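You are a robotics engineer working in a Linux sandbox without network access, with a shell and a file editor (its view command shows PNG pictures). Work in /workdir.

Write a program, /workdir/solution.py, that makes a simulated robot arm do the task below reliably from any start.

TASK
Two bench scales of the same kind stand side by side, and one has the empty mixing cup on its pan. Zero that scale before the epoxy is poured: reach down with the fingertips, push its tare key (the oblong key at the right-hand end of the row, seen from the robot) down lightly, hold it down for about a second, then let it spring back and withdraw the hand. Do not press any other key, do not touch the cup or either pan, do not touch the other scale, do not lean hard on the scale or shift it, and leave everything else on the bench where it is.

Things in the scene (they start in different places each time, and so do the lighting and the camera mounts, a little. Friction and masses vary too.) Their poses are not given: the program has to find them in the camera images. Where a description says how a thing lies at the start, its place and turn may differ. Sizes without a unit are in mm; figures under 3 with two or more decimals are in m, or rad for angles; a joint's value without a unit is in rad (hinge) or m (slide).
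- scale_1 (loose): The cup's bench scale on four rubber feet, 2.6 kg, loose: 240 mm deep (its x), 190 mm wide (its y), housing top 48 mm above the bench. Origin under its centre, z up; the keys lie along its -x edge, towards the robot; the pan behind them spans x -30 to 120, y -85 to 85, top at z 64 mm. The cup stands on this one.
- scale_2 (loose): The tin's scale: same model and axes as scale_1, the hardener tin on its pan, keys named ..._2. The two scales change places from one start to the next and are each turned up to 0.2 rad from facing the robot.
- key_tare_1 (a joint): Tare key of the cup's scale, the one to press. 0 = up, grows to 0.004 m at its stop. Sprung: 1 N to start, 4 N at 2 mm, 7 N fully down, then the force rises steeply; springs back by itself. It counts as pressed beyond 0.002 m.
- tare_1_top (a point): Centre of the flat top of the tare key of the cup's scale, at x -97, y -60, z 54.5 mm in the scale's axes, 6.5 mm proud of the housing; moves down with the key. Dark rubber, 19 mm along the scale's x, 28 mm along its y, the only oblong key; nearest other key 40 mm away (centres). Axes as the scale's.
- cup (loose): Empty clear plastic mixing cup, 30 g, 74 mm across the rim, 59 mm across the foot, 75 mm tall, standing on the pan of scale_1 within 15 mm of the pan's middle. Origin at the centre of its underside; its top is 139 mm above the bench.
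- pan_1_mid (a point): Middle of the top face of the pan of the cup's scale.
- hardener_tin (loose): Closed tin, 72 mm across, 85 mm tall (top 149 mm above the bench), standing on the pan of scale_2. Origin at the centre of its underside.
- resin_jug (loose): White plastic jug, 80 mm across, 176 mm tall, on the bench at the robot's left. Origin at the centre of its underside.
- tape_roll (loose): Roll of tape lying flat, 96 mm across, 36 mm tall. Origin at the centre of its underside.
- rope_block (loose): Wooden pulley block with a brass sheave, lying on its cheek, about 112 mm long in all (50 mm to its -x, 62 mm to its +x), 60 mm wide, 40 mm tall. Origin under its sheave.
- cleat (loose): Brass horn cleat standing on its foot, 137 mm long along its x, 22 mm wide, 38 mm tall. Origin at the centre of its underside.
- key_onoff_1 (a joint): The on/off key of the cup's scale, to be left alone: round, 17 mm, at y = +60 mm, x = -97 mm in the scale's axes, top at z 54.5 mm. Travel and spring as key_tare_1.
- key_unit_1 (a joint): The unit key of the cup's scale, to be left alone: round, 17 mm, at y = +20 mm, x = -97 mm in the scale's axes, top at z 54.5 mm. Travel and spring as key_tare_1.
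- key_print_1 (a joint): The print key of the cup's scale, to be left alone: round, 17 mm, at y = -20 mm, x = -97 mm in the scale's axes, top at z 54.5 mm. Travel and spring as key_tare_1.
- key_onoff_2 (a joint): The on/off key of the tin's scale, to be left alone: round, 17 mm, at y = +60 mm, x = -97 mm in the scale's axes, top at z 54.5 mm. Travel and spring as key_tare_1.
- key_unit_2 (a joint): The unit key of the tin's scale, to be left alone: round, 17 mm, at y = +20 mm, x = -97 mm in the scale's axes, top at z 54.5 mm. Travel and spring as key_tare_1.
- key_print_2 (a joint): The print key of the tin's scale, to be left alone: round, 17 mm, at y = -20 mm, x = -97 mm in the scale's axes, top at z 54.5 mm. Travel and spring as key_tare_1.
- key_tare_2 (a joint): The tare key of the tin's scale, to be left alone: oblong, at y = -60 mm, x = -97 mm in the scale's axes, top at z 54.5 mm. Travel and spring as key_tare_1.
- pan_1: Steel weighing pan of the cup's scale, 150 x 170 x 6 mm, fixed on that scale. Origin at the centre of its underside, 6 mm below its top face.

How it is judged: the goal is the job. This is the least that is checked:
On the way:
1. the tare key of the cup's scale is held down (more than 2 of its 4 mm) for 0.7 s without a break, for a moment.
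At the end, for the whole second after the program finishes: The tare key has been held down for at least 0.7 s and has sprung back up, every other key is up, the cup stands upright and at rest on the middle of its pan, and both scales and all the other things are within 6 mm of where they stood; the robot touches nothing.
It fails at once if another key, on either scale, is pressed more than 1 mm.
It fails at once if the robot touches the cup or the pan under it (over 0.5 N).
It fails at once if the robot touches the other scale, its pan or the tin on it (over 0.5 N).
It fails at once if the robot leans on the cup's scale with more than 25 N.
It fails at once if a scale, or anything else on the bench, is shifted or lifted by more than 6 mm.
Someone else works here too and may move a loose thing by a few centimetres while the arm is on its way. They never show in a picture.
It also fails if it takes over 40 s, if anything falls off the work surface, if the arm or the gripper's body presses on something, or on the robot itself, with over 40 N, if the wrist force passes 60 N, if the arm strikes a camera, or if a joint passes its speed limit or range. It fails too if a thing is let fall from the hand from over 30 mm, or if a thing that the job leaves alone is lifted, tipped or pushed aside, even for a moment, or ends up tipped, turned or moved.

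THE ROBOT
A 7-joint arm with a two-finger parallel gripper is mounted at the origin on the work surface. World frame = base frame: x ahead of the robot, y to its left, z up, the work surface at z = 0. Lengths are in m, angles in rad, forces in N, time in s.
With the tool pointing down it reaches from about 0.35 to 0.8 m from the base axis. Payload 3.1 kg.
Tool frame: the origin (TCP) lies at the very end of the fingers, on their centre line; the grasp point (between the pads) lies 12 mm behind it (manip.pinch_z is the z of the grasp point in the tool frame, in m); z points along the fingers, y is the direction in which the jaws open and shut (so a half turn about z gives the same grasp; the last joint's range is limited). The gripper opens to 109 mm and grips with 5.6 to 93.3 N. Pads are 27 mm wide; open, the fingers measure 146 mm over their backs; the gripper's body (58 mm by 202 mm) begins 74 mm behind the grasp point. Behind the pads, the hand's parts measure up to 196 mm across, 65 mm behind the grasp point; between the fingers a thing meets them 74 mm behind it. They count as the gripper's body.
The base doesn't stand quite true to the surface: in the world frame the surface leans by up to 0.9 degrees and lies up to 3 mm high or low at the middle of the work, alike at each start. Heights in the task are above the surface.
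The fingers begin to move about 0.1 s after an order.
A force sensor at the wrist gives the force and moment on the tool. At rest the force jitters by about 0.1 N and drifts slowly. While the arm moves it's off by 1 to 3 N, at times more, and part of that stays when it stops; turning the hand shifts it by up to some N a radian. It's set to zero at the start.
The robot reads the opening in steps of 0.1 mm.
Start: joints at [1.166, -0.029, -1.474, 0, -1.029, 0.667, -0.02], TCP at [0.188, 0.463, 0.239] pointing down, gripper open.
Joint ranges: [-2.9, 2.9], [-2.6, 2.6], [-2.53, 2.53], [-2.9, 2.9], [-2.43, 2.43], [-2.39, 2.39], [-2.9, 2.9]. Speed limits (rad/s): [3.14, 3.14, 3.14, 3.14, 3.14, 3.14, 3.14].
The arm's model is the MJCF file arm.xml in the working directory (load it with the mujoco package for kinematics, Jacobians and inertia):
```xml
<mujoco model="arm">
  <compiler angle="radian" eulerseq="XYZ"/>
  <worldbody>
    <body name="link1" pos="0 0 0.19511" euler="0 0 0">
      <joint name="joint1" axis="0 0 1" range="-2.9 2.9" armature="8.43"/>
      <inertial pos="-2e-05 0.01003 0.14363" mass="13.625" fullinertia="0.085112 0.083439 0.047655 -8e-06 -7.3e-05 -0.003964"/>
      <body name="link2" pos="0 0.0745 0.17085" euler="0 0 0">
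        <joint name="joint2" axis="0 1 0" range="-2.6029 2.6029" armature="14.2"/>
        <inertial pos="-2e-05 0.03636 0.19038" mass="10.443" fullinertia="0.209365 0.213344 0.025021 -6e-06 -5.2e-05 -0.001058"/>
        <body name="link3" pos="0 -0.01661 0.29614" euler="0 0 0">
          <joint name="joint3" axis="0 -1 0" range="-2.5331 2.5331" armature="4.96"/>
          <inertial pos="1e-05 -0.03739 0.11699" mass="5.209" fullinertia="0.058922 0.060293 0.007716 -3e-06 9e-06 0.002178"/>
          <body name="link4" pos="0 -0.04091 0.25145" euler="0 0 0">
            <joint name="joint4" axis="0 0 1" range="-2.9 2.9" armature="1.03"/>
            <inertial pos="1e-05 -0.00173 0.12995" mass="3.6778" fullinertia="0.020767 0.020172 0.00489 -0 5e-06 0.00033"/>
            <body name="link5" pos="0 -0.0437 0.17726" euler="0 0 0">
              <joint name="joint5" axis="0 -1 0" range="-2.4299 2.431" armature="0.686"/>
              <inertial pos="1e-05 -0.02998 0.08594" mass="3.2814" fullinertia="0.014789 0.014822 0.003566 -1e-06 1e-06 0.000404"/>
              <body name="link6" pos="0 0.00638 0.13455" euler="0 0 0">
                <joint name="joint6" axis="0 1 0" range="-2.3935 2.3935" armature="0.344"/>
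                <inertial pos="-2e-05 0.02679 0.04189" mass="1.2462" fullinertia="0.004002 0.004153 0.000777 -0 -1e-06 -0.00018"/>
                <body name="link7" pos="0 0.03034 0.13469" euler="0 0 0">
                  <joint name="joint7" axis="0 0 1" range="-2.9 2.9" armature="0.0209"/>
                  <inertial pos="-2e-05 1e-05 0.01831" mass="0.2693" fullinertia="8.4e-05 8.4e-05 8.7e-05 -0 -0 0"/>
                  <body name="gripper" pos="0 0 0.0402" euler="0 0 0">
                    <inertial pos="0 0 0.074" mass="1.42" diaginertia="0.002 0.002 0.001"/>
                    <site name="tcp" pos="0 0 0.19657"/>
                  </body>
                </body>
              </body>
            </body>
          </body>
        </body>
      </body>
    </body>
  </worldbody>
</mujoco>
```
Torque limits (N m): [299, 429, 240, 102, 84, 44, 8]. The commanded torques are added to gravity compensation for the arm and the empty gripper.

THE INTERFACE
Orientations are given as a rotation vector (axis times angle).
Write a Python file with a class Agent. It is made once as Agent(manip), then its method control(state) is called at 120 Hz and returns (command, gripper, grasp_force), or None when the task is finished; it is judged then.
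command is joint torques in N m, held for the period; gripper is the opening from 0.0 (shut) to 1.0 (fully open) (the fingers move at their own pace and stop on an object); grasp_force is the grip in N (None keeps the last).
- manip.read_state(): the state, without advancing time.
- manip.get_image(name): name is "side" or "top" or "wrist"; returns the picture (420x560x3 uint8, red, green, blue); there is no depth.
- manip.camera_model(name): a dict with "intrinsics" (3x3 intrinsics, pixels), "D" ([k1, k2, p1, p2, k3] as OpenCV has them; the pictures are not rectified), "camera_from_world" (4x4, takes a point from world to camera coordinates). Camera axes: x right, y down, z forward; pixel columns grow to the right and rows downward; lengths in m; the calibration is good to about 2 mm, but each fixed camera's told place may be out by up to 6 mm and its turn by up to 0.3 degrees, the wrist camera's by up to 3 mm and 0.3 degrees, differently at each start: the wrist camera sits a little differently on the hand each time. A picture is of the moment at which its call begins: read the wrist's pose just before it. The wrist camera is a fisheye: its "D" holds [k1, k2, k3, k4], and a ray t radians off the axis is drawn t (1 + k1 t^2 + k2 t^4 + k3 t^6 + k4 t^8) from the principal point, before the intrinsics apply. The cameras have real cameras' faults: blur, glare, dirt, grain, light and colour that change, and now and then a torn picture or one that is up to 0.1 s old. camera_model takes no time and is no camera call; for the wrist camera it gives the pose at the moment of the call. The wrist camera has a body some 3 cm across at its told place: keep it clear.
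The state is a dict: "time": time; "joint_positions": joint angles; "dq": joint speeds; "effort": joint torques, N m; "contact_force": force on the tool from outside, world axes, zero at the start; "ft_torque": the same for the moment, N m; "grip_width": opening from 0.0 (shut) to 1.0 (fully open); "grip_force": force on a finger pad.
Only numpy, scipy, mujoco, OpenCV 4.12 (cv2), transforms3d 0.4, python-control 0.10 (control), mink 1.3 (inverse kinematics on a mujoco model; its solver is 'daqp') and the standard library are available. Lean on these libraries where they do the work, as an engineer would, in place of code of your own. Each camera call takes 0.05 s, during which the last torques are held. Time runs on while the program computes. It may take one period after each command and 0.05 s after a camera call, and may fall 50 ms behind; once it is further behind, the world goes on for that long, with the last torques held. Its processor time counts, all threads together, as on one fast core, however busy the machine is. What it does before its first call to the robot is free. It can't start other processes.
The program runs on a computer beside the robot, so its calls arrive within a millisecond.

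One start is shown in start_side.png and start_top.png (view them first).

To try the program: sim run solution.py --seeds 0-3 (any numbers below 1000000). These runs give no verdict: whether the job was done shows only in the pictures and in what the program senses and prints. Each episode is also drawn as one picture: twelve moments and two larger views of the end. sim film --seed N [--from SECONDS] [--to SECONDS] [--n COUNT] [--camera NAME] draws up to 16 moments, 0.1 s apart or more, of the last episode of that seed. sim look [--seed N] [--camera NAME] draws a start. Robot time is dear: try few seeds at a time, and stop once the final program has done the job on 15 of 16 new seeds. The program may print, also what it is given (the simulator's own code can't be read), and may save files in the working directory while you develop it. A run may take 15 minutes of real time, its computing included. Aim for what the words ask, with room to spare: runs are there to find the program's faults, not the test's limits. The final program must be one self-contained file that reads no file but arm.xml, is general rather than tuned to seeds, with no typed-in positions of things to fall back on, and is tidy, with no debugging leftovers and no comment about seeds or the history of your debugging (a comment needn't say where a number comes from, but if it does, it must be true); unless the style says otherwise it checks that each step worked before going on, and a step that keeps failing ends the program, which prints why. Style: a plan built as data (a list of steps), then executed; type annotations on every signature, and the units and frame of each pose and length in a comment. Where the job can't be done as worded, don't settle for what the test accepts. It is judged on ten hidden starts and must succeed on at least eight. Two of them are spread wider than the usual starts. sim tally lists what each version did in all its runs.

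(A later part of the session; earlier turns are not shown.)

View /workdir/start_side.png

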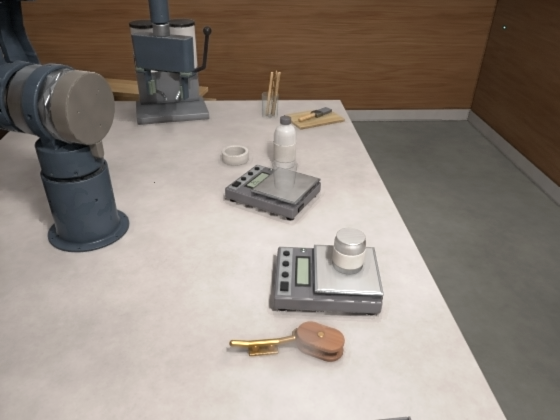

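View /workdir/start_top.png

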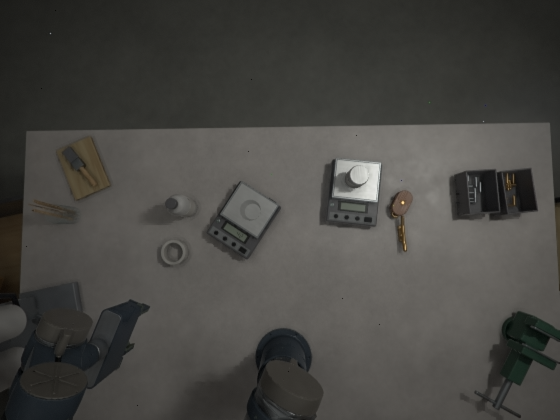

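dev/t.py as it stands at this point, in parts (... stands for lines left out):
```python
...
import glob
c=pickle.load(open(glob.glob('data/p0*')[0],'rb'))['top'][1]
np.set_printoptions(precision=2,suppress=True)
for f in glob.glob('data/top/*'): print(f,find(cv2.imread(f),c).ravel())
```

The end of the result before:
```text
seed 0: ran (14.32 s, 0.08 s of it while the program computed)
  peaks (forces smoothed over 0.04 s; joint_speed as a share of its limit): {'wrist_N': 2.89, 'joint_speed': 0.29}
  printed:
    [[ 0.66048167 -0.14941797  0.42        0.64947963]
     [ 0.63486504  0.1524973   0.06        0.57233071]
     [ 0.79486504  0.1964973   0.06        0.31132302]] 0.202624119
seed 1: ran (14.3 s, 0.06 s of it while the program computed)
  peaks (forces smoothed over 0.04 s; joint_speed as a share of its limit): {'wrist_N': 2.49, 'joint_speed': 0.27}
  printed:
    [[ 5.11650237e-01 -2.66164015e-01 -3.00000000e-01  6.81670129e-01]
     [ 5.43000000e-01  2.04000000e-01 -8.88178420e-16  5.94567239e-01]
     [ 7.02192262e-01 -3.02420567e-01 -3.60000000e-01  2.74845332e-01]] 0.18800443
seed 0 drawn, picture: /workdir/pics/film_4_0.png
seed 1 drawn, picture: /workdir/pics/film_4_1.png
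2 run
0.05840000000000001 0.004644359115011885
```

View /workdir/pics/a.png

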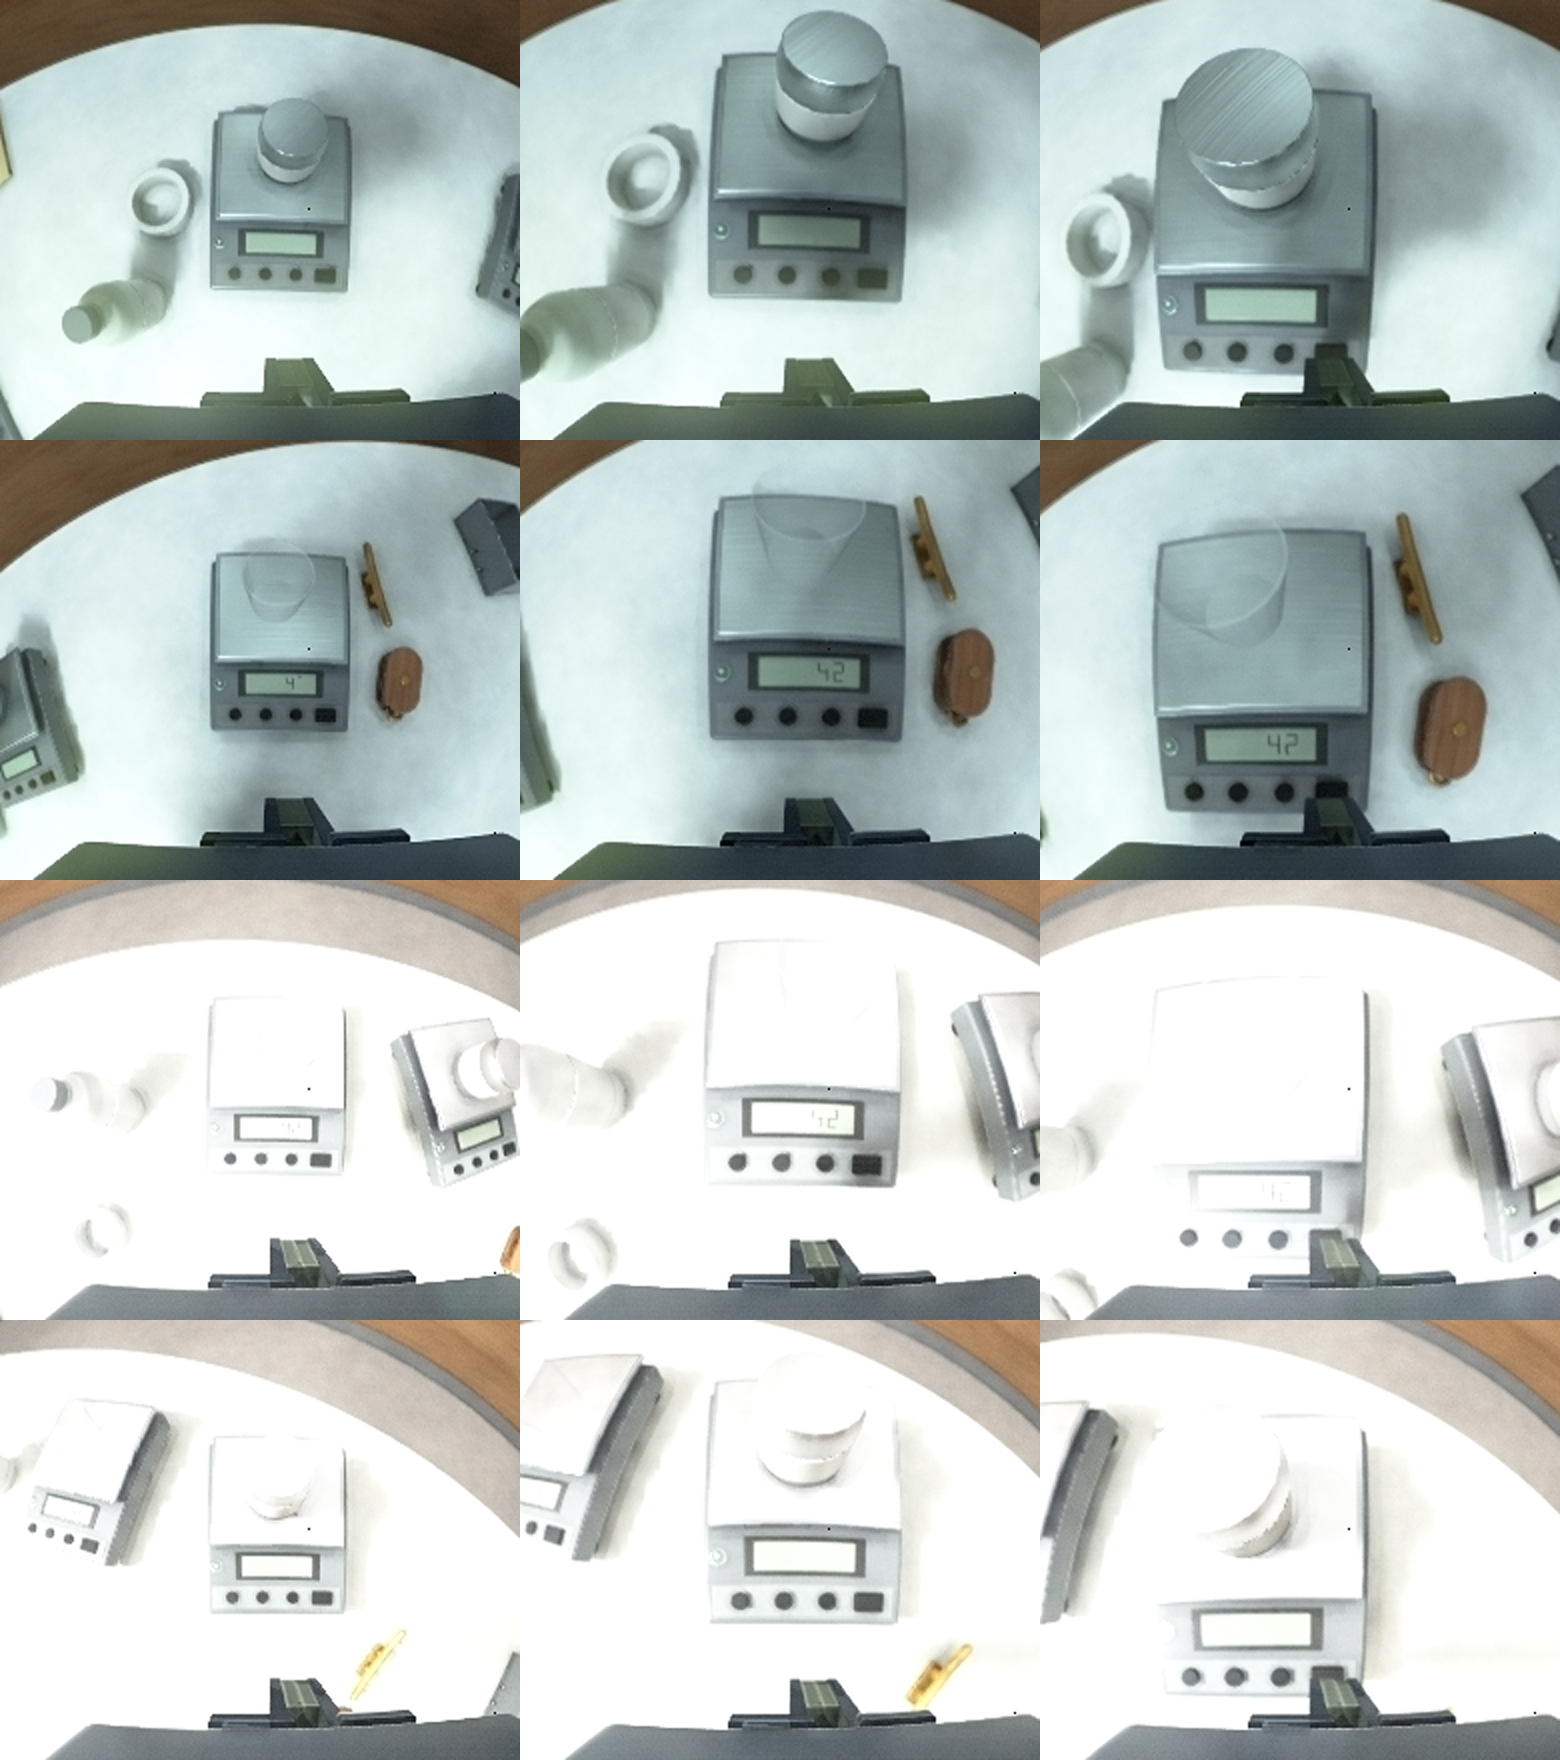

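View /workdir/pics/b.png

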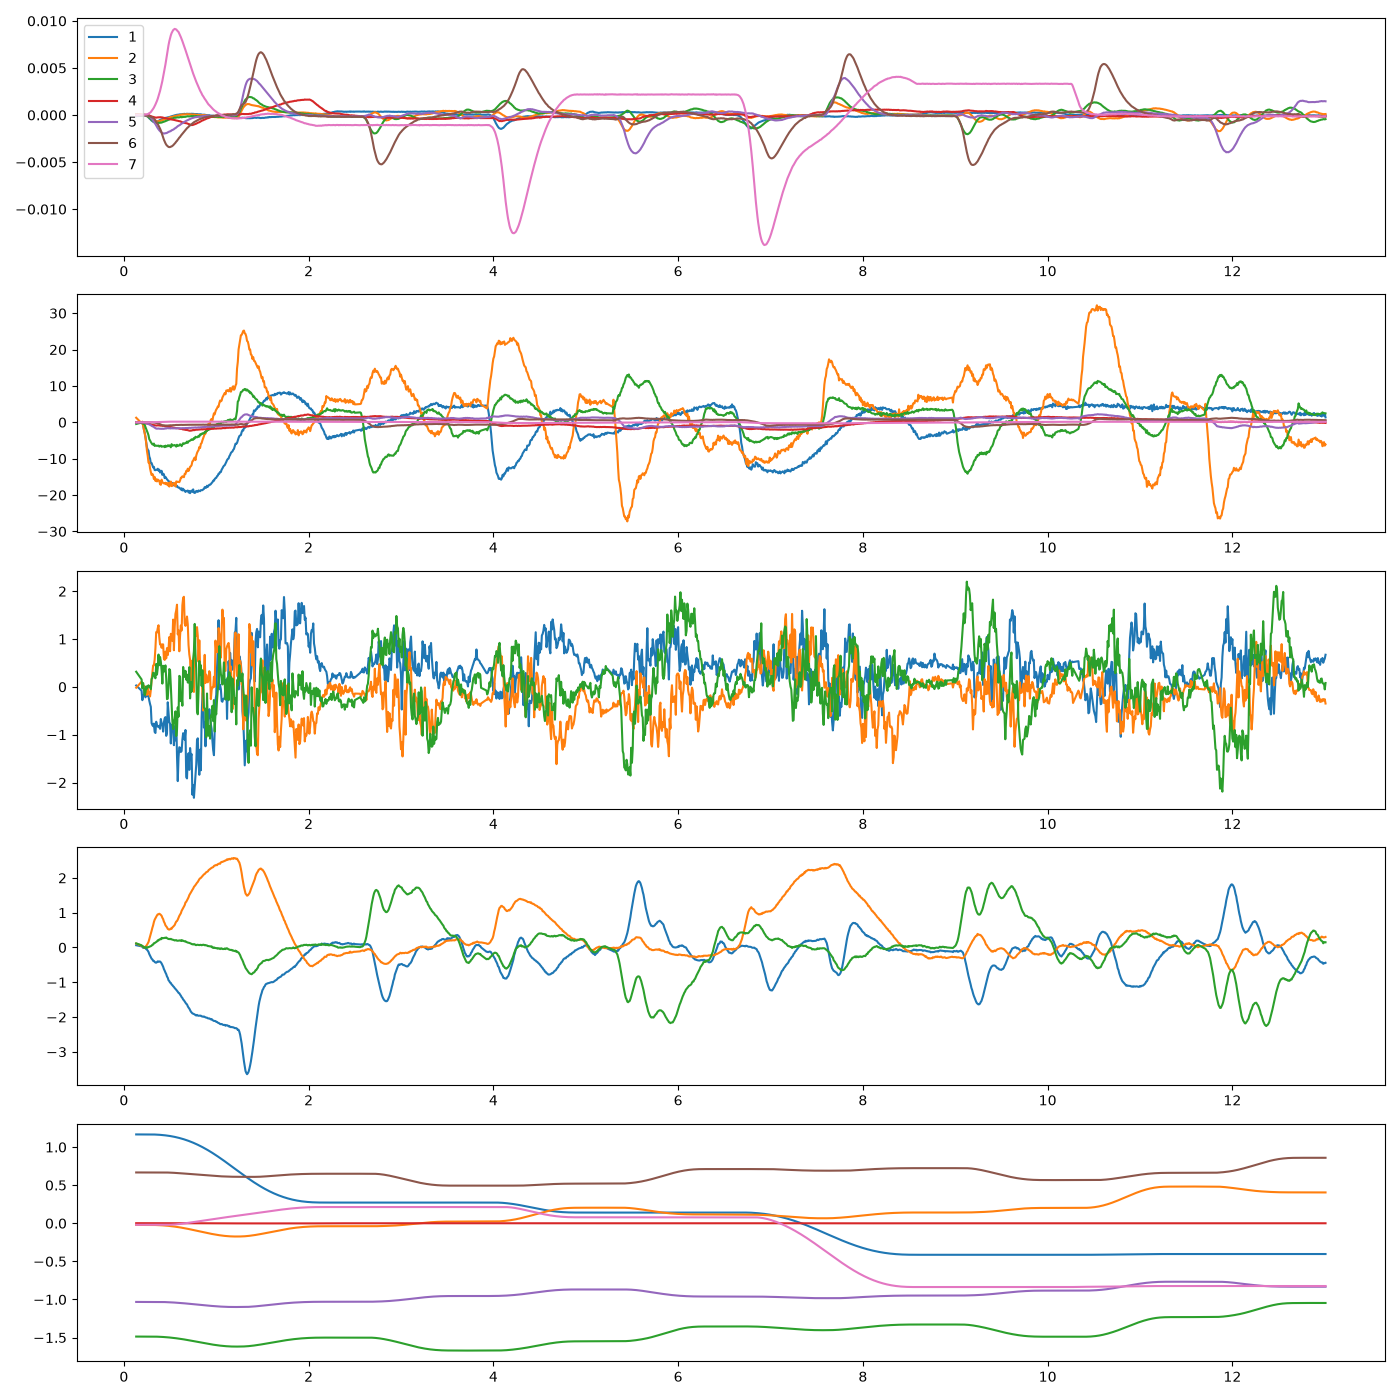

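```bash
cd /workdir; cat > solution.py <<'E'
"""Zero the bench scale that carries the mixing cup by pressing its tare key.

The top camera finds both scales by their key panels. All three cameras then vote on which pan
carries the opaque tin and which the clear cup. The wrist camera lines the shut fingers up with
the tare key, and the press itself is governed and checked by the wrist force.

Units are m, rad, N and s. Frames: "world" is the robot's base frame; "scale" has its origin under
a scale's centre, z up, the keys along its -x edge; "tool" has its origin at the fingertips (TCP).
"""
from __future__ import annotations

from collections import Counter
from collections.abc import Callable, Generator
from dataclasses import dataclass
from typing import Any, TypeVar

import cv2
import mink
import mujoco
import numpy as np
from scipy.optimize import least_squares
from scipy.spatial.transform import Rotation

cv2.setNumThreads(1)

T = TypeVar("T")
Array = np.ndarray
State = dict[str, Any]
Routine = Generator[None, None, T]  # yields once per control period

# The scale: m, scale frame.
TARE_KEY = np.array([-0.097, -0.060, 0.0545])  # centre of the key's top
TARE_HALF_SIZE = (0.0095, 0.014)
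ROUND_KEY_YS = (0.060, 0.020, -0.020)
ROUND_KEY_RADIUS = 0.0085
DISPLAY_X = -0.057
BEZEL_HALF_SIZE = (0.018, 0.055)
GLASS_HALF_SIZE = (0.013, 0.049)
PANEL_MIDDLE = np.array([-0.073, 0.0, 0.051])  # keys and display lie close to this height
PANEL_HALF_SIZE = (0.040, 0.082)
PAN_MIDDLE = np.array([0.045, 0.0, 0.064])
PAN_INNER_HALF_SIZE = (0.055, 0.060)  # the part of the pan examined, clear of its rim
LOAD_RADIUS = 0.055  # about the pan's middle: holds the cup or tin, off centre as it may be

# The hand: m, tool frame.
BODY_HALF_SIZE = np.array([0.029, 0.101])
FINGER_OUTLINE = (-0.020, 0.035)  # in the TCP plane the shut fingers hide x > [0], |y| < [1]
GRIP_FORCE = 30.0  # N

# Vision.
WORKSPACE_MIDDLE = np.array([0.55, 0.0])  # m, world: middle of the area searched from above
WORKSPACE_HALF_SIZE = (0.36, 0.62)  # m, world
SEARCH_CELL = 0.004  # m on the panel's plane per pixel
FIT_CELL = 0.002  # m on the panel's plane per pixel
SEARCH_YAWS = np.arange(-1.4, 1.41, 0.07)  # rad, world
TRACK_HALF_SIZE = (0.16, 0.16)  # m, world: area searched around a panel's last known place
TRACK_YAW = 0.5  # rad either side of its last known turn
SCALE_SPACING = 0.15  # m: two panels cannot be closer than this
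MIN_MATCH = 0.45  # correlation with the drawn panel
MIN_VOTE = 0.6  # summed log ratio of edge strengths that tells the tin from the cup

# Motion: TCP positions in m.
TRAVEL_HEIGHT = 0.235  # world z, above everything on the bench
INSPECT_POINT = np.array([-0.120, 0.0, 0.140])  # scale frame
HOVER_GAP = 0.060  # above the key, for the main sighting
READY_GAP = 0.016  # above the key, for the last sighting
ALIGN_TOLERANCE = 0.0025  # sideways, between the fingertips and the key's centre
WANTED_CLEARANCE = 0.045  # sideways, between the hand's body and the cup or tin
MIN_CLEARANCE = 0.008
SPEED = 0.25  # m/s, mean
TURN_SPEED = 0.7  # rad/s, mean
BUMP_FORCE = 10.0  # N: stops a free move

# The press.
PRESS_SPEED = 0.010  # m/s
PRESS_GAIN = 0.004  # m/s per N of force error
PRESS_FORCE = 6.5  # N: just short of the key's stop
DOWN_FORCE = 5.0  # N: the key is well past half its travel
TOUCH_FORCE = 2.0  # N: the key has begun to move
MIN_STROKE = 0.0018  # m of travel beyond the touch: a sprung key, not the housing
OVERTRAVEL = 0.016  # m below the key's expected top at which to give up
HOLD_TIME = 1.0  # s

# Control.
PERIOD = 1 / 120  # s
BANDWIDTH = 22.0  # rad/s
DAMPING_RATIO = 0.9
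INTEGRAL_RATE = 5.0  # 1/s
TORQUE_LIMITS = np.array([299.0, 429.0, 240.0, 102.0, 84.0, 44.0, 8.0])  # N m
MAX_FAILURES = 3  # of any one step
DEADLINE = 32.0  # s: no retry begins later


class StepFailed(Exception):
    """A step's check did not pass."""


def turn(yaw: float) -> Array:
    """Rotation matrix of `yaw` rad about z."""
    return Rotation.from_euler("z", yaw).as_matrix()


@dataclass(frozen=True)
class ScalePose:
    origin: Array  # m, world
    yaw: float  # rad about world z

    def to_world(self, points: Array) -> Array:
        """Points in m, from the scale frame to the world frame."""
        return points @ turn(self.yaw).T + self.origin

    @staticmethod
    def from_panel(middle: Array, yaw: float) -> ScalePose:
        """The pose that puts the panel's middle at `middle` (m, world)."""
        return ScalePose(middle - turn(yaw) @ PANEL_MIDDLE, yaw)


# ---------------------------------------------------------------------------------------- vision

@dataclass(frozen=True)
class View:
    """A picture and the camera it was taken with."""
    brightness: Array  # log of the grey level, so that contrast does not depend on exposure
    model: dict[str, Any]
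    fisheye: bool

    def sample(self, points: Array) -> Array:
        """The brightness seen at each of a grid of points (m, world)."""
        pose = np.asarray(self.model["camera_from_world"])
        intrinsics = np.asarray(self.model["intrinsics"], float)
        distortion = np.asarray(self.model["D"], float)
        rays = points.reshape(-1, 1, 3) @ pose[:3, :3].T + pose[:3, 3]
        if self.fisheye:
            flat = rays[..., :2] / np.maximum(rays[..., 2:], 1e-3)
            pixels = cv2.fisheye.distortPoints(flat, intrinsics, distortion)
        else:
            pixels = cv2.projectPoints(rays, np.zeros(3), np.zeros(3), intrinsics, distortion)[0]
        pixels = pixels.reshape(*points.shape[:2], 2).astype(np.float32)
        return cv2.remap(self.brightness, pixels, None, cv2.INTER_LINEAR,
                         borderMode=cv2.BORDER_REPLICATE)

    def position(self) -> Array:
        """The camera's place: m, world."""
        return np.linalg.inv(self.model["camera_from_world"])[:3, 3]


def grid(half_size: tuple[float, float], cell: float) -> Array:
    """Points (m) spaced `cell` apart on the plane z = 0, centred on the origin."""
    xs, ys = (cell * np.arange(-round(half / cell), round(half / cell) + 1) for half in half_size)
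    x, y = np.meshgrid(xs, ys, indexing="ij")
    return np.stack([x, y, np.zeros_like(x)], axis=-1)


def draw_panel(points: Array) -> Array:
    """The shade of the key panel at a grid of points (m, scale frame); the housing is 0."""
    x, y = points[..., 0], points[..., 1]

    def box(middle_x: float, middle_y: float, half_size: tuple[float, float]) -> Array:
        return (abs(x - middle_x) < half_size[0]) & (abs(y - middle_y) < half_size[1])

    shade = np.zeros(x.shape, np.float32)
    shade[box(DISPLAY_X, 0.0, BEZEL_HALF_SIZE)] = -1.0
    shade[box(DISPLAY_X, 0.0, GLASS_HALF_SIZE)] = 0.6
    shade[box(TARE_KEY[0], TARE_KEY[1], TARE_HALF_SIZE)] = -1.0
    for key_y in ROUND_KEY_YS:
        shade[np.hypot(x - TARE_KEY[0], y - key_y) < ROUND_KEY_RADIUS] = -1.0
    return shade


def detail(picture: Array) -> Array:
    """The fine pattern of a picture, evened out against shadow and glare."""
    fine = picture - cv2.GaussianBlur(picture, (0, 0), 2.0)
    return fine / np.sqrt(cv2.GaussianBlur(fine * fine, (0, 0), 3.0) + 0.02 ** 2)


def panel_template(half_size: tuple[float, float], cell: float, yaw: float) -> Array:
    """The panel's pattern, turned by `yaw` rad, on grid(half_size, cell) about its middle."""
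    oversampling = 4
    whole_cells = (round(half_size[0] / cell) * cell, round(half_size[1] / cell) * cell)
    shade = draw_panel(grid(whole_cells, cell / oversampling) @ turn(yaw) + PANEL_MIDDLE)
    shade = cv2.GaussianBlur(shade, (0, 0), 0.6 * oversampling)[::oversampling, ::oversampling]
    return shade - cv2.GaussianBlur(shade, (0, 0), 2.0)


class PanelFinder:
    """Finds scales by the pattern of their keys and display."""

    def __init__(self) -> None:
        reach = max(PANEL_HALF_SIZE)
        self.search_templates = [panel_template((reach, reach), SEARCH_CELL, yaw)
                                 for yaw in SEARCH_YAWS]
        self.fit_template = panel_template(PANEL_HALF_SIZE, FIT_CELL, 0.0)
        self.fit_points = grid(PANEL_HALF_SIZE, FIT_CELL) + PANEL_MIDDLE  # m, scale frame

    def search(self, view: View, middle: Array, half_size: tuple[float, float], usable: Array,
               count: int) -> Routine[list[ScalePose]]:
        """The `count` best matches in a patch of bench (m, world), at the `usable` SEARCH_YAWS."""
        points = grid(half_size, SEARCH_CELL) + [middle[0], middle[1], PANEL_MIDDLE[2]]
        pattern = detail(view.sample(points))
        indices = np.flatnonzero(usable)
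        layers = []
        for index in indices:
            layers.append(cv2.matchTemplate(pattern, self.search_templates[index],
                                            cv2.TM_CCORR_NORMED))
            yield
        scores = np.array(layers)
        border = len(self.search_templates[0]) // 2
        places = points[border:-border, border:-border]
        poses = []
        for _ in range(count):
            layer, row, column = np.unravel_index(scores.argmax(), scores.shape)
            place = places[row, column]
            poses.append(ScalePose.from_panel(place, SEARCH_YAWS[indices[layer]]))
            scores[:, np.linalg.norm(places - place, axis=-1) < SCALE_SPACING] = -1.0
        return poses

    def fit(self, view: View, guess: ScalePose, visible: Array | None = None
            ) -> tuple[ScalePose, float]:
        """Refine a pose on the `visible` fit_points; returns it with its correlation.

        Only the wrist camera is close enough to judge the height as well.
        """
        keep = np.ones(self.fit_template.shape, bool) if visible is None else visible
        template = self.fit_template[keep] / np.linalg.norm(self.fit_template[keep])
        middle = guess.to_world(PANEL_MIDDLE)
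        units = np.array([0.001, 0.001, 0.001 if view.fisheye else 0.0, 0.01])  # m, m, m, rad

        def pose_at(steps: Array) -> ScalePose:
            change = steps * units
            return ScalePose.from_panel(middle + change[:3], guess.yaw + change[3])

        def residual(steps: Array) -> Array:
            pattern = detail(view.sample(pose_at(steps).to_world(self.fit_points)))[keep]
            return (pattern / (np.linalg.norm(pattern) + 1e-9) - template).astype(float)

        def jacobian(steps: Array) -> Array:
            return np.stack([residual(steps + h) - residual(steps - h) for h in np.eye(4) / 2], 1)

        result = least_squares(residual, np.zeros(4), jacobian, bounds=(-15, 15), x_scale=4.0,
                               ftol=1e-3, max_nfev=8)
        return pose_at(result.x), 1.0 - result.cost

    def track(self, view: View, last: ScalePose) -> Routine[ScalePose]:
        """A coarse pose for a scale that may have been nudged since it was last seen."""
        usable = abs(SEARCH_YAWS - last.yaw) < TRACK_YAW
        poses = yield from self.search(view, last.to_world(PANEL_MIDDLE), TRACK_HALF_SIZE,
                                       usable, 1)
        return poses[0]


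def load_edges(view: View, scale: ScalePose) -> float:
    """Log strength of the edges seen against a pan: high for the tin, low for the clear cup."""
    pan = view.sample(scale.to_world(grid(PAN_INNER_HALF_SIZE, FIT_CELL) + PAN_MIDDLE))
    edges = cv2.GaussianBlur(pan, (0, 0), 1.2) - cv2.GaussianBlur(pan, (0, 0), 3.0)
    return float(np.log(np.percentile(abs(edges), 95) + 0.003))


def clear_of_fingers(view: View, points: Array, tool: mink.SE3) -> Array:
    """Which points (m, world) the wrist camera sees past the fingers; `tool` is in the world."""
    rotation = tool.rotation().as_matrix()
    eye = (view.position() - tool.translation()) @ rotation  # m, tool frame
    rays = (points - view.position()) @ rotation
    crossing = eye - rays * eye[2] / rays[..., 2:]  # m, tool frame: where rays pass the TCP
    return (crossing[..., 0] < FINGER_OUTLINE[0]) | (abs(crossing[..., 1]) > FINGER_OUTLINE[1])


def hand_yaw_for(target: ScalePose, other: ScalePose) -> tuple[float, float]:
    """The hand's yaw (rad, world) for the press, and its body's clearance (m) from cup and tin.

    The hand is turned from square with the scale only as far as the clearance needs.
    """
    loads = np.array([scale.to_world(PAN_MIDDLE) for scale in (target, other)])
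    loads -= target.to_world(TARE_KEY)

    def clearance(yaw: float) -> float:
        outside = np.maximum(abs((loads @ turn(yaw))[:, :2]) - BODY_HALF_SIZE, 0.0)
        return float(np.linalg.norm(outside, axis=1).min() - LOAD_RADIUS)

    yaws = [target.yaw + offset for offset in sorted(np.linspace(-1.0, 1.0, 21), key=abs)]
    best = max(yaws, key=lambda yaw: min(clearance(yaw), WANTED_CLEARANCE))
    return best, clearance(best)


# ------------------------------------------------------------------------------------------- arm

class Arm:
    """Moves a reference posture by inverse kinematics and tracks it by computed torque."""

    def __init__(self) -> None:
        self.model = mujoco.MjModel.from_xml_path("arm.xml")
        self.model.opt.gravity[:] = 0.0  # the robot compensates gravity itself
        self.model.opt.disableflags |= mujoco.mjtDisableBit.mjDSBL_CONSTRAINT
        self.dynamics = mujoco.MjData(self.model)
        self.measured = mink.Configuration(self.model)
        self.reference = mink.Configuration(self.model)
        self.tool_task = mink.FrameTask("tcp", "site", position_cost=1.0, orientation_cost=0.5)
        self.posture_task = mink.PostureTask(self.model, [1e-4] + 5 * [2e-3] + [1e-4], gain=0.01)
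        self.limits = [mink.ConfigurationLimit(self.model, min_distance_from_limits=0.1),
                       mink.VelocityLimit(self.model, {f"joint{i}": 2.0 for i in range(1, 8)})]
        self.state: State = {}
        self.velocity = np.zeros(7)  # rad/s, of the reference
        self.acceleration = np.zeros(7)  # rad/s^2, of the reference
        self.error_sum = np.zeros(7)  # rad s
        self.force = np.zeros(3)  # N, world: the wrist force, lightly smoothed

    def sense(self, state: State) -> None:
        if not self.state:
            self.reference.update(state["joint_positions"])
            self.posture_task.set_target(state["joint_positions"])
        self.state = state
        self.measured.update(state["joint_positions"])
        self.force = self.force + 0.3 * (state["contact_force"] - self.force)

    def torque(self, state: State) -> Array:
        """Joint torques (N m) for one period; the reference then rests unless steered again."""
        error = self.reference.q - self.velocity * PERIOD - state["joint_positions"]
        self.error_sum = np.clip(self.error_sum + error * PERIOD, -0.02, 0.02)
        self.dynamics.qpos[:] = state["joint_positions"]
        self.dynamics.qvel[:] = state["dq"]
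        self.dynamics.qacc[:] = (self.acceleration
                                 + BANDWIDTH ** 2 * (error + INTEGRAL_RATE * self.error_sum)
                                 + 2 * DAMPING_RATIO * BANDWIDTH * (self.velocity - state["dq"]))
        mujoco.mj_inverse(self.model, self.dynamics)
        return np.clip(self.dynamics.qfrc_inverse, -TORQUE_LIMITS, TORQUE_LIMITS)

    @property
    def time(self) -> float:
        return self.state["time"]

    def tool(self) -> mink.SE3:
        """The measured tool pose: m, world."""
        return self.measured.get_transform_frame_to_world("tcp", "site")

    def aimed_tool(self) -> mink.SE3:
        """The reference tool pose: m, world."""
        return self.reference.get_transform_frame_to_world("tcp", "site")

    def steer(self, position: Array, rotation: mink.SO3) -> None:
        """Advance the reference by one period towards a tool pose (m, world)."""
        self.tool_task.set_target(mink.SE3.from_rotation_and_translation(rotation, position))
        velocity = mink.solve_ik(self.reference, [self.tool_task, self.posture_task], PERIOD,
                                 "daqp", limits=self.limits)
        self.reference.integrate_inplace(velocity, PERIOD)
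        self.acceleration = np.clip((velocity - self.velocity) / PERIOD, -6.0, 6.0)
        self.velocity = velocity

    def rest(self, duration: float) -> Routine[None]:
        """Stand still for `duration` s."""
        self.velocity, self.acceleration = np.zeros(7), np.zeros(7)
        end = self.time + duration
        while self.time < end:
            yield

    def move(self, position: Array, yaw: float | None = None, guarded: bool = True
             ) -> Routine[None]:
        """Go straight to `position` (m, world), pointing down at `yaw` (rad, world) if given.

        At yaw 0 the jaws lie along world y and the wrist camera is on the +x side.
        """
        start = self.aimed_tool()
        shift = position - start.translation()  # m, world
        swing = np.zeros(3)  # rad, tool frame
        if yaw is not None:
            down = mink.SO3.from_z_radians(yaw) @ mink.SO3.from_y_radians(np.pi)
            swing = (start.rotation().inverse() @ down).log()
        duration = 0.4 + max(np.linalg.norm(shift) / SPEED, np.linalg.norm(swing) / TURN_SPEED)
        idle_force = self.force
        for u in np.linspace(0.0, 1.0, round(duration / PERIOD) + 1)[1:]:
            share = u ** 3 * (10 - 15 * u + 6 * u ** 2)  # minimum jerk
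            self.steer(start.translation() + share * shift,
                       start.rotation() @ mink.SO3.exp(share * swing))
            yield
            if guarded and np.linalg.norm(self.force - idle_force) > BUMP_FORCE:
                yield from self.rest(0.1)
                raise StepFailed("the hand met something on its way")
        yield from self.rest(0.2)
        miss = np.linalg.norm(self.tool().translation() - position)
        if guarded and miss > 0.005:
            raise StepFailed(f"the hand stopped {1000 * miss:.0f} mm from its goal")

    def rise(self) -> Routine[None]:
        """Go straight up to the travel height, if below it."""
        x, y, z = self.aimed_tool().translation()
        if z < TRAVEL_HEIGHT - 0.015:
            yield from self.move(np.array([x, y, TRAVEL_HEIGHT]), guarded=False)

    def travel(self, position: Array, yaw: float) -> Routine[None]:
        """Go at the travel height to above `position` (m, world), at `yaw` (rad, world)."""
        yield from self.rise()
        yield from self.move(np.array([position[0], position[1], TRAVEL_HEIGHT]), yaw)


# ------------------------------------------------------------------------------------------ task

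LEFT, RIGHT = 0, 1


@dataclass(frozen=True)
class Step:
    name: str
    action: Callable[..., Routine[None]]
    arguments: tuple[Any, ...] = ()
    retry_from: str | None = None  # the step to go back to if this one fails; None for itself


class Agent:
    def __init__(self, manip: Any) -> None:
        self.manip = manip
        self.arm = Arm()
        self.finder = PanelFinder()
        self.scales: list[ScalePose] = []  # left, right
        self.edges: dict[str, list[float]] = {}  # load_edges of the left and right pan, by camera
        self.target = LEFT  # the cup's scale, once chosen
        self.hand_yaw = 0.0  # rad, world, for the press
        self.idle_force = 0.0  # N, world z: the wrist's reading with the fingers free
        self.touch_height = 0.0  # m, world z: the TCP where the key began to give
        plan = [
            Step("find the scales", self.find_scales),
            Step("inspect the left pan", self.inspect, (LEFT,), "find the scales"),
            Step("inspect the right pan", self.inspect, (RIGHT,), "find the scales"),
            Step("choose the cup's scale", self.choose_scale, (), "inspect the left pan"),
            Step("go above the key", self.go_above_key),
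            Step("hover", self.line_up, (HOVER_GAP,), "go above the key"),
            Step("close in", self.line_up, (READY_GAP,), "go above the key"),
            Step("push the key", self.push_key, (), "go above the key"),
            Step("hold the key", self.hold_key, (), "go above the key"),
            Step("release the key", self.release_key, (), "go above the key"),
            Step("withdraw", self.withdraw),
        ]
        self.routine = self.execute(plan)

    def control(self, state: State) -> tuple[Array, float, float] | None:
        self.arm.sense(state)
        try:
            next(self.routine)
        except StopIteration:
            return None
        return self.arm.torque(self.manip.read_state()), 0.0, GRIP_FORCE

    def execute(self, plan: list[Step]) -> Routine[None]:
        """Run the steps in order, lifting the hand clear and going back when one fails."""
        names = [step.name for step in plan]
        failures: Counter[str] = Counter()
        index = 0
        while index < len(plan):
            step = plan[index]
            try:
                yield from step.action(*step.arguments)
                index += 1
            except StepFailed as reason:
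                failures[step.name] += 1
                print(f"'{step.name}' failed at {self.arm.time:.1f} s: {reason}")
                yield from self.arm.rise()
                if failures[step.name] >= MAX_FAILURES or self.arm.time > DEADLINE:
                    print(f"Giving up: no tries or time left for '{step.name}'.")
                    return
                index = names.index(step.retry_from or step.name)
        print("Done: the tare key was held down and has sprung back.")

    def photograph(self, camera: str, frames: int = 3) -> Routine[View]:
        """A view from the resting arm; the median of several frames drops grain and tears."""
        model = self.manip.camera_model(camera)
        greys = []
        for _ in range(frames):
            greys.append(cv2.cvtColor(self.manip.get_image(camera), cv2.COLOR_RGB2GRAY))
            yield
            yield from self.arm.rest(2 * PERIOD)
        grey = np.sort(greys, axis=0)[frames // 2].astype(np.float32)
        return View(np.log(grey + 4.0), model, fisheye=camera == "wrist")

    def sight(self, view: View, side: int) -> Routine[bool]:
        """Update a scale's pose from a wrist view; False if its panel is not recognised."""
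        guess = yield from self.finder.track(view, self.scales[side])
        visible = clear_of_fingers(view, guess.to_world(self.finder.fit_points), self.arm.tool())
        if visible.mean() < 0.5:
            return False
        pose, match = self.finder.fit(view, guess, visible)
        yield
        if match >= MIN_MATCH:
            self.scales[side] = pose
        return match >= MIN_MATCH

    def look_at(self, side: int) -> Routine[View]:
        """Update a scale's pose with the wrist camera; returns the view used."""
        for _ in range(2):
            view = yield from self.photograph("wrist")
            if (yield from self.sight(view, side)):
                return view
        raise StepFailed("the wrist camera does not see the scale's keys")

    def find_scales(self) -> Routine[None]:
        """Find both scales from above and note what the fixed cameras see on their pans."""
        top = yield from self.photograph("top")
        side = yield from self.photograph("side")
        guesses = yield from self.finder.search(top, WORKSPACE_MIDDLE, WORKSPACE_HALF_SIZE,
                                                np.ones(len(SEARCH_YAWS), bool), 2)
        scales = []
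        for guess in guesses:
            pose, match = self.finder.fit(top, guess)
            yield
            if match < MIN_MATCH:
                raise StepFailed("the top camera does not see two scales")
            scales.append(pose)
        self.scales = sorted(scales, key=lambda scale: -scale.origin[1])
        self.edges = {"top": [load_edges(top, scale) for scale in self.scales],
                      "side": [load_edges(side, scale) for scale in self.scales],
                      "wrist": [0.0, 0.0]}

    def inspect(self, side: int) -> Routine[None]:
        """Look closely at what stands on a pan, from the same place relative to either scale."""
        yield from self.arm.travel(self.scales[side].to_world(INSPECT_POINT),
                                   self.scales[side].yaw)
        yield from self.look_at(side)
        yield from self.arm.move(self.scales[side].to_world(INSPECT_POINT), self.scales[side].yaw)
        view = yield from self.look_at(side)
        self.edges["wrist"][side] = load_edges(view, self.scales[side])

    def choose_scale(self) -> Routine[None]:
        """Take the scale whose load shows the fainter edges: the clear cup's."""
        votes = {camera: right - left for camera, (left, right) in self.edges.items()}
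        total = sum(votes.values())
        if abs(total) < MIN_VOTE:
            raise StepFailed(f"cannot tell the cup from the tin (votes {votes})")
        self.target = LEFT if total > 0 else RIGHT
        print(f"The cup is on the {'left' if self.target == LEFT else 'right'} scale.")
        yield

    def plan_hand_yaw(self) -> None:
        self.hand_yaw, clearance = hand_yaw_for(self.scales[self.target],
                                                self.scales[1 - self.target])
        if clearance < MIN_CLEARANCE:
            raise StepFailed("there is no room for the hand between the cup and the tin")

    def key_top(self) -> Array:
        """The centre of the tare key's top: m, world."""
        return self.scales[self.target].to_world(TARE_KEY)

    def go_above_key(self) -> Routine[None]:
        scale = self.scales[self.target]
        yield from self.arm.travel(self.key_top(), scale.yaw)
        view = yield from self.look_at(self.target)
        yield from self.sight(view, 1 - self.target)

    def line_up(self, gap: float) -> Routine[None]:
        """Bring the fingertips `gap` m above the key, until a fresh look confirms they are."""
        for _ in range(3):
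            self.plan_hand_yaw()
            yield from self.arm.move(self.key_top() + [0.0, 0.0, gap], self.hand_yaw)
            view = yield from self.look_at(self.target)
            miss = np.linalg.norm((self.key_top() - self.arm.tool().translation())[:2])
            if miss < ALIGN_TOLERANCE:
                return
            if miss > 4 * ALIGN_TOLERANCE:
                raise StepFailed("the scale has been moved")
        raise StepFailed("the fingertips do not settle over the key")

    def push(self) -> float:
        """The force (N) with which the fingertips press down."""
        return self.arm.force[2] - self.idle_force

    def height(self) -> float:
        """The TCP's height: m, world z."""
        return self.arm.tool().translation()[2]

    def regulate_push(self, anchor: mink.SE3) -> None:
        """One period of vertical motion towards PRESS_FORCE, in line with `anchor` (m, world)."""
        speed = np.clip(PRESS_GAIN * (PRESS_FORCE - self.push()), -PRESS_SPEED, PRESS_SPEED)
        position = anchor.translation().copy()
        position[2] = self.arm.aimed_tool().translation()[2] - speed * PERIOD
        self.arm.steer(position, anchor.rotation())

    def push_key(self) -> Routine[None]:
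        """Creep down until the key's spring carries DOWN_FORCE."""
        if self.arm.state["grip_width"] > 0.03:
            raise StepFailed("the fingers are not shut")
        readings = []
        for _ in range(12):
            readings.append(self.arm.force[2])
            yield
        self.idle_force = float(np.mean(readings))
        anchor = self.arm.aimed_tool()
        floor = self.key_top()[2] - OVERTRAVEL  # m, world z
        self.touch_height = self.height()
        while self.push() < DOWN_FORCE:
            if self.push() < TOUCH_FORCE:
                self.touch_height = self.height()
            if self.arm.aimed_tool().translation()[2] < floor:
                raise StepFailed("the fingertips met no key")
            self.regulate_push(anchor)
            yield

    def hold_key(self) -> Routine[None]:
        """Keep the key down for HOLD_TIME, and check that it gave way as a key does."""
        anchor = self.arm.aimed_tool()
        start = down_since = self.arm.time
        while self.arm.time - down_since < HOLD_TIME:
            self.regulate_push(anchor)
            yield
            if self.push() < DOWN_FORCE - 0.5:
                down_since = self.arm.time
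            if self.arm.time - start > 3 * HOLD_TIME:
                raise StepFailed("the force on the key does not stay up")
        stroke = self.touch_height - self.height()
        print(f"Held with {self.push():.1f} N, {1000 * stroke:.1f} mm beyond the first touch.")
        if stroke < MIN_STROKE:
            raise StepFailed("what the fingertips pressed did not give way")

    def release_key(self) -> Routine[None]:
        """Lift off slowly, checking that the key follows the fingertips back up."""
        anchor = self.arm.aimed_tool()
        position = anchor.translation().copy()  # m, world
        parting_height = self.height()
        while position[2] < self.touch_height + 0.005:
            position[2] += PRESS_SPEED * PERIOD
            self.arm.steer(position, anchor.rotation())
            yield
            if self.push() > TOUCH_FORCE:
                parting_height = self.height()
        yield from self.arm.rest(0.1)
        if parting_height < self.touch_height - MIN_STROKE:
            raise StepFailed("the key did not spring back")

    def withdraw(self) -> Routine[None]:
        yield from self.arm.rise()
        yield from self.arm.rest(0.3)
        if self.height() < TRAVEL_HEIGHT - 0.02:
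            raise StepFailed("the hand is not clear of the scale")
E
cat > dev/t.py <<'E'
import sys;sys.path.insert(0,'.')
from solution import *
import glob,pickle,time
np.set_printoptions(precision=4,suppress=True,linewidth=200)
def run(g):
    try:
        while True: next(g)
    except StopIteration as e: return e.value
def V(im,c,fe): return View(np.log(cv2.cvtColor(im,cv2.COLOR_RGB2GRAY).astype('f4')+4),c,fe)
F=PanelFinder()
if __name__=='__main__':
  arm=Arm();pan=[]
  for f in sorted(glob.glob('data/e_*')):
    sh,log,sc=pickle.load(open(f,'rb'))
    top=V(sh[0][2],sh[0][3],False);side=V(sh[1][2],sh[1][3],False)
    t=time.process_time();G=run(F.search(top,WORKSPACE_MIDDLE,WORKSPACE_HALF_SIZE,np.ones(len(SEARCH_YAWS),bool),3));print('search',time.process_time()-t)
    S=[]
    for g in G:
        t=time.process_time();p,m=F.fit(top,g);print('top',p.to_world(TARE_KEY),p.yaw,m,time.process_time()-t,load_edges(top,p),load_edges(side,p));S.append(p)
    S=sorted(S[:2],key=lambda s:-s.origin[1])
    for tag,n,im,c,st in sh[2:]:
        v=V(im,c,True);arm.sense(st);g=run(F.track(v,S[int(tag[0])]));vis=clear_of_fingers(v,g.to_world(F.fit_points),arm.tool())
        t=time.process_time();p,m=F.fit(v,g,vis);print(tag,p.to_world(TARE_KEY),round(p.yaw,3),round(m,2),vis.mean().round(2),round(time.process_time()-t,3),load_edges(v,p))
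        if tag[1]!='a':
            P=grid((.05,.1),.00025)+PANEL_MIDDLE;a=np.exp(v.sample(p.to_world(P))).clip(0,255).astype('u1');a=cv2.cvtColor(a,8)
            e=cv2.Canny(((draw_panel(P)+1)*100).astype('u1'),20,40);a[e>0]=(0,0,255);pan.append(a[::-1,::-1])
  cv2.imwrite('pics/a.png',np.vstack([np.hstack(pan[i:i+2]) for i in range(0,8,2)]))
  c=pickle.load(open(glob.glob('data/p0*')[0],'rb'))['top'][1]
  for f in sorted(glob.glob('data/top/*')):
    top=V(cv2.imread(f)[...,::-1].copy(),c,False);G=run(F.search(top,WORKSPACE_MIDDLE,WORKSPACE_HALF_SIZE,np.ones(len(SEARCH_YAWS),bool),3));R=[F.fit(top,g) for g in G]
    S=sorted([r[0] for r in R[:2]],key=lambda s:-s.origin[1])
    print(f,np.array([r[1] for r in R]),round(load_edges(top,S[1])-load_edges(top,S[0]),2),np.array([hand_yaw_for(S[i],S[1-i]) for i in (0,1)]).ravel()-[S[0].yaw,0,S[1].yaw,0])
E
python dev/t.py
```

View /workdir/pics/a.png

```text
search 0.176410293
top [ 0.4013 -0.2944  0.0545] -0.3019255871028513 0.7731675287502092 0.10857427200000003 -3.5078258514404297 -3.5697689056396484
top [0.4461 0.1439 0.0545] -0.03257232940981213 0.7617824934774957 0.08156413600000012 -3.0601158142089844 -2.1153178215026855
top [ 0.5902 -0.3232  0.0545] -0.3398537876300852 0.2921004448707255 0.10741750799999994 -4.73364782333374 -4.600586891174316
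0a [0.4472 0.1408 0.0555] -0.023 0.79 1.0 0.048 -2.278817892074585
0b [0.4475 0.141  0.0541] -0.022 0.78 1.0 0.055 -2.0641093254089355
0c [0.4479 0.1403 0.0548] -0.019 0.77 0.88 0.048 -2.223217010498047
1a [ 0.4022 -0.2988  0.0545] -0.297 0.79 1.0 0.054 -3.497833490371704
1b [ 0.4024 -0.2988  0.0538] -0.299 0.79 1.0 0.049 -3.504098892211914
1c [ 0.403  -0.2995  0.0543] -0.297 0.77 0.89 0.055 -3.555487871170044
search 0.06909385900000009
top [ 0.5974 -0.2434  0.0545] 0.4165082081684719 0.7600230582281642 0.06914717500000034 -2.5408334732055664 -2.8059260845184326
top [0.5407 0.0887 0.0545] 0.03848131933187648 0.7113022008989438 0.08333364300000001 -3.782041311264038 -3.6605141162872314
top [ 0.7575 -0.2129  0.0545] 0.4031709913519397 0.3860866672908366 0.10911861400000022 -2.0219156742095947 -2.367480516433716
0a [0.537  0.089  0.0553] 0.05 0.83 1.0 0.043 -5.257514953613281
0b [0.5373 0.0886 0.0544] 0.049 0.82 1.0 0.05 -5.392794132232666
0c [0.5382 0.088  0.0572] 0.052 0.77 0.88 0.048 -5.762106418609619
1a [ 0.5946 -0.2442  0.0536] 0.418 0.82 1.0 0.054 -3.2884440422058105
1b [ 0.5949 -0.2444  0.0531] 0.42 0.82 1.0 0.042 -2.838465690612793
1c [ 0.5959 -0.245   0.0535] 0.423 0.81 0.88 0.051 -2.86124849319458
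data/top/10.png [0.777  0.689  0.3205] 1.25 [0.    0.058 0.    0.058]
data/top/11.png [0.6561 0.6791 0.4298] 0.93 [0.    0.058 0.    0.058]
data/top/12.png [0.723  0.7178 0.2971] -0.71 [0.    0.058 0.    0.058]
data/top/13.png [0.6432 0.7141 0.2563] -0.56 [0.    0.058 0.    0.058]
data/top/14.png [0.7109 0.6795 0.3229] -0.57 [0.    0.058 0.    0.058]
data/top/2.png [0.6869 0.6783 0.3673] -1.15 [0.    0.058 0.    0.058]
data/top/3.png [0.7272 0.6416 0.2666] -1.06 [0.    0.058 0.    0.058]
data/top/4.png [0.6413 0.7281 0.3198] 1.18 [0.    0.058 0.    0.058]
data/top/5.png [0.7227 0.6887 0.3402] -0.91 [0.    0.058 0.    0.058]
data/top/6.png [0.7439 0.6792 0.3463] 0.77 [0.    0.058 0.    0.058]
data/top/7.png [0.6849 0.632  0.3614] -0.61 [0.    0.058 0.    0.058]
data/top/8.png [0.7351 0.7167 0.3084] 0.82 [0.    0.058 0.    0.058]
data/top/9.png [0.7214 0.708  0.2368] 0.6 [0.    0.058 0.    0.058]
```

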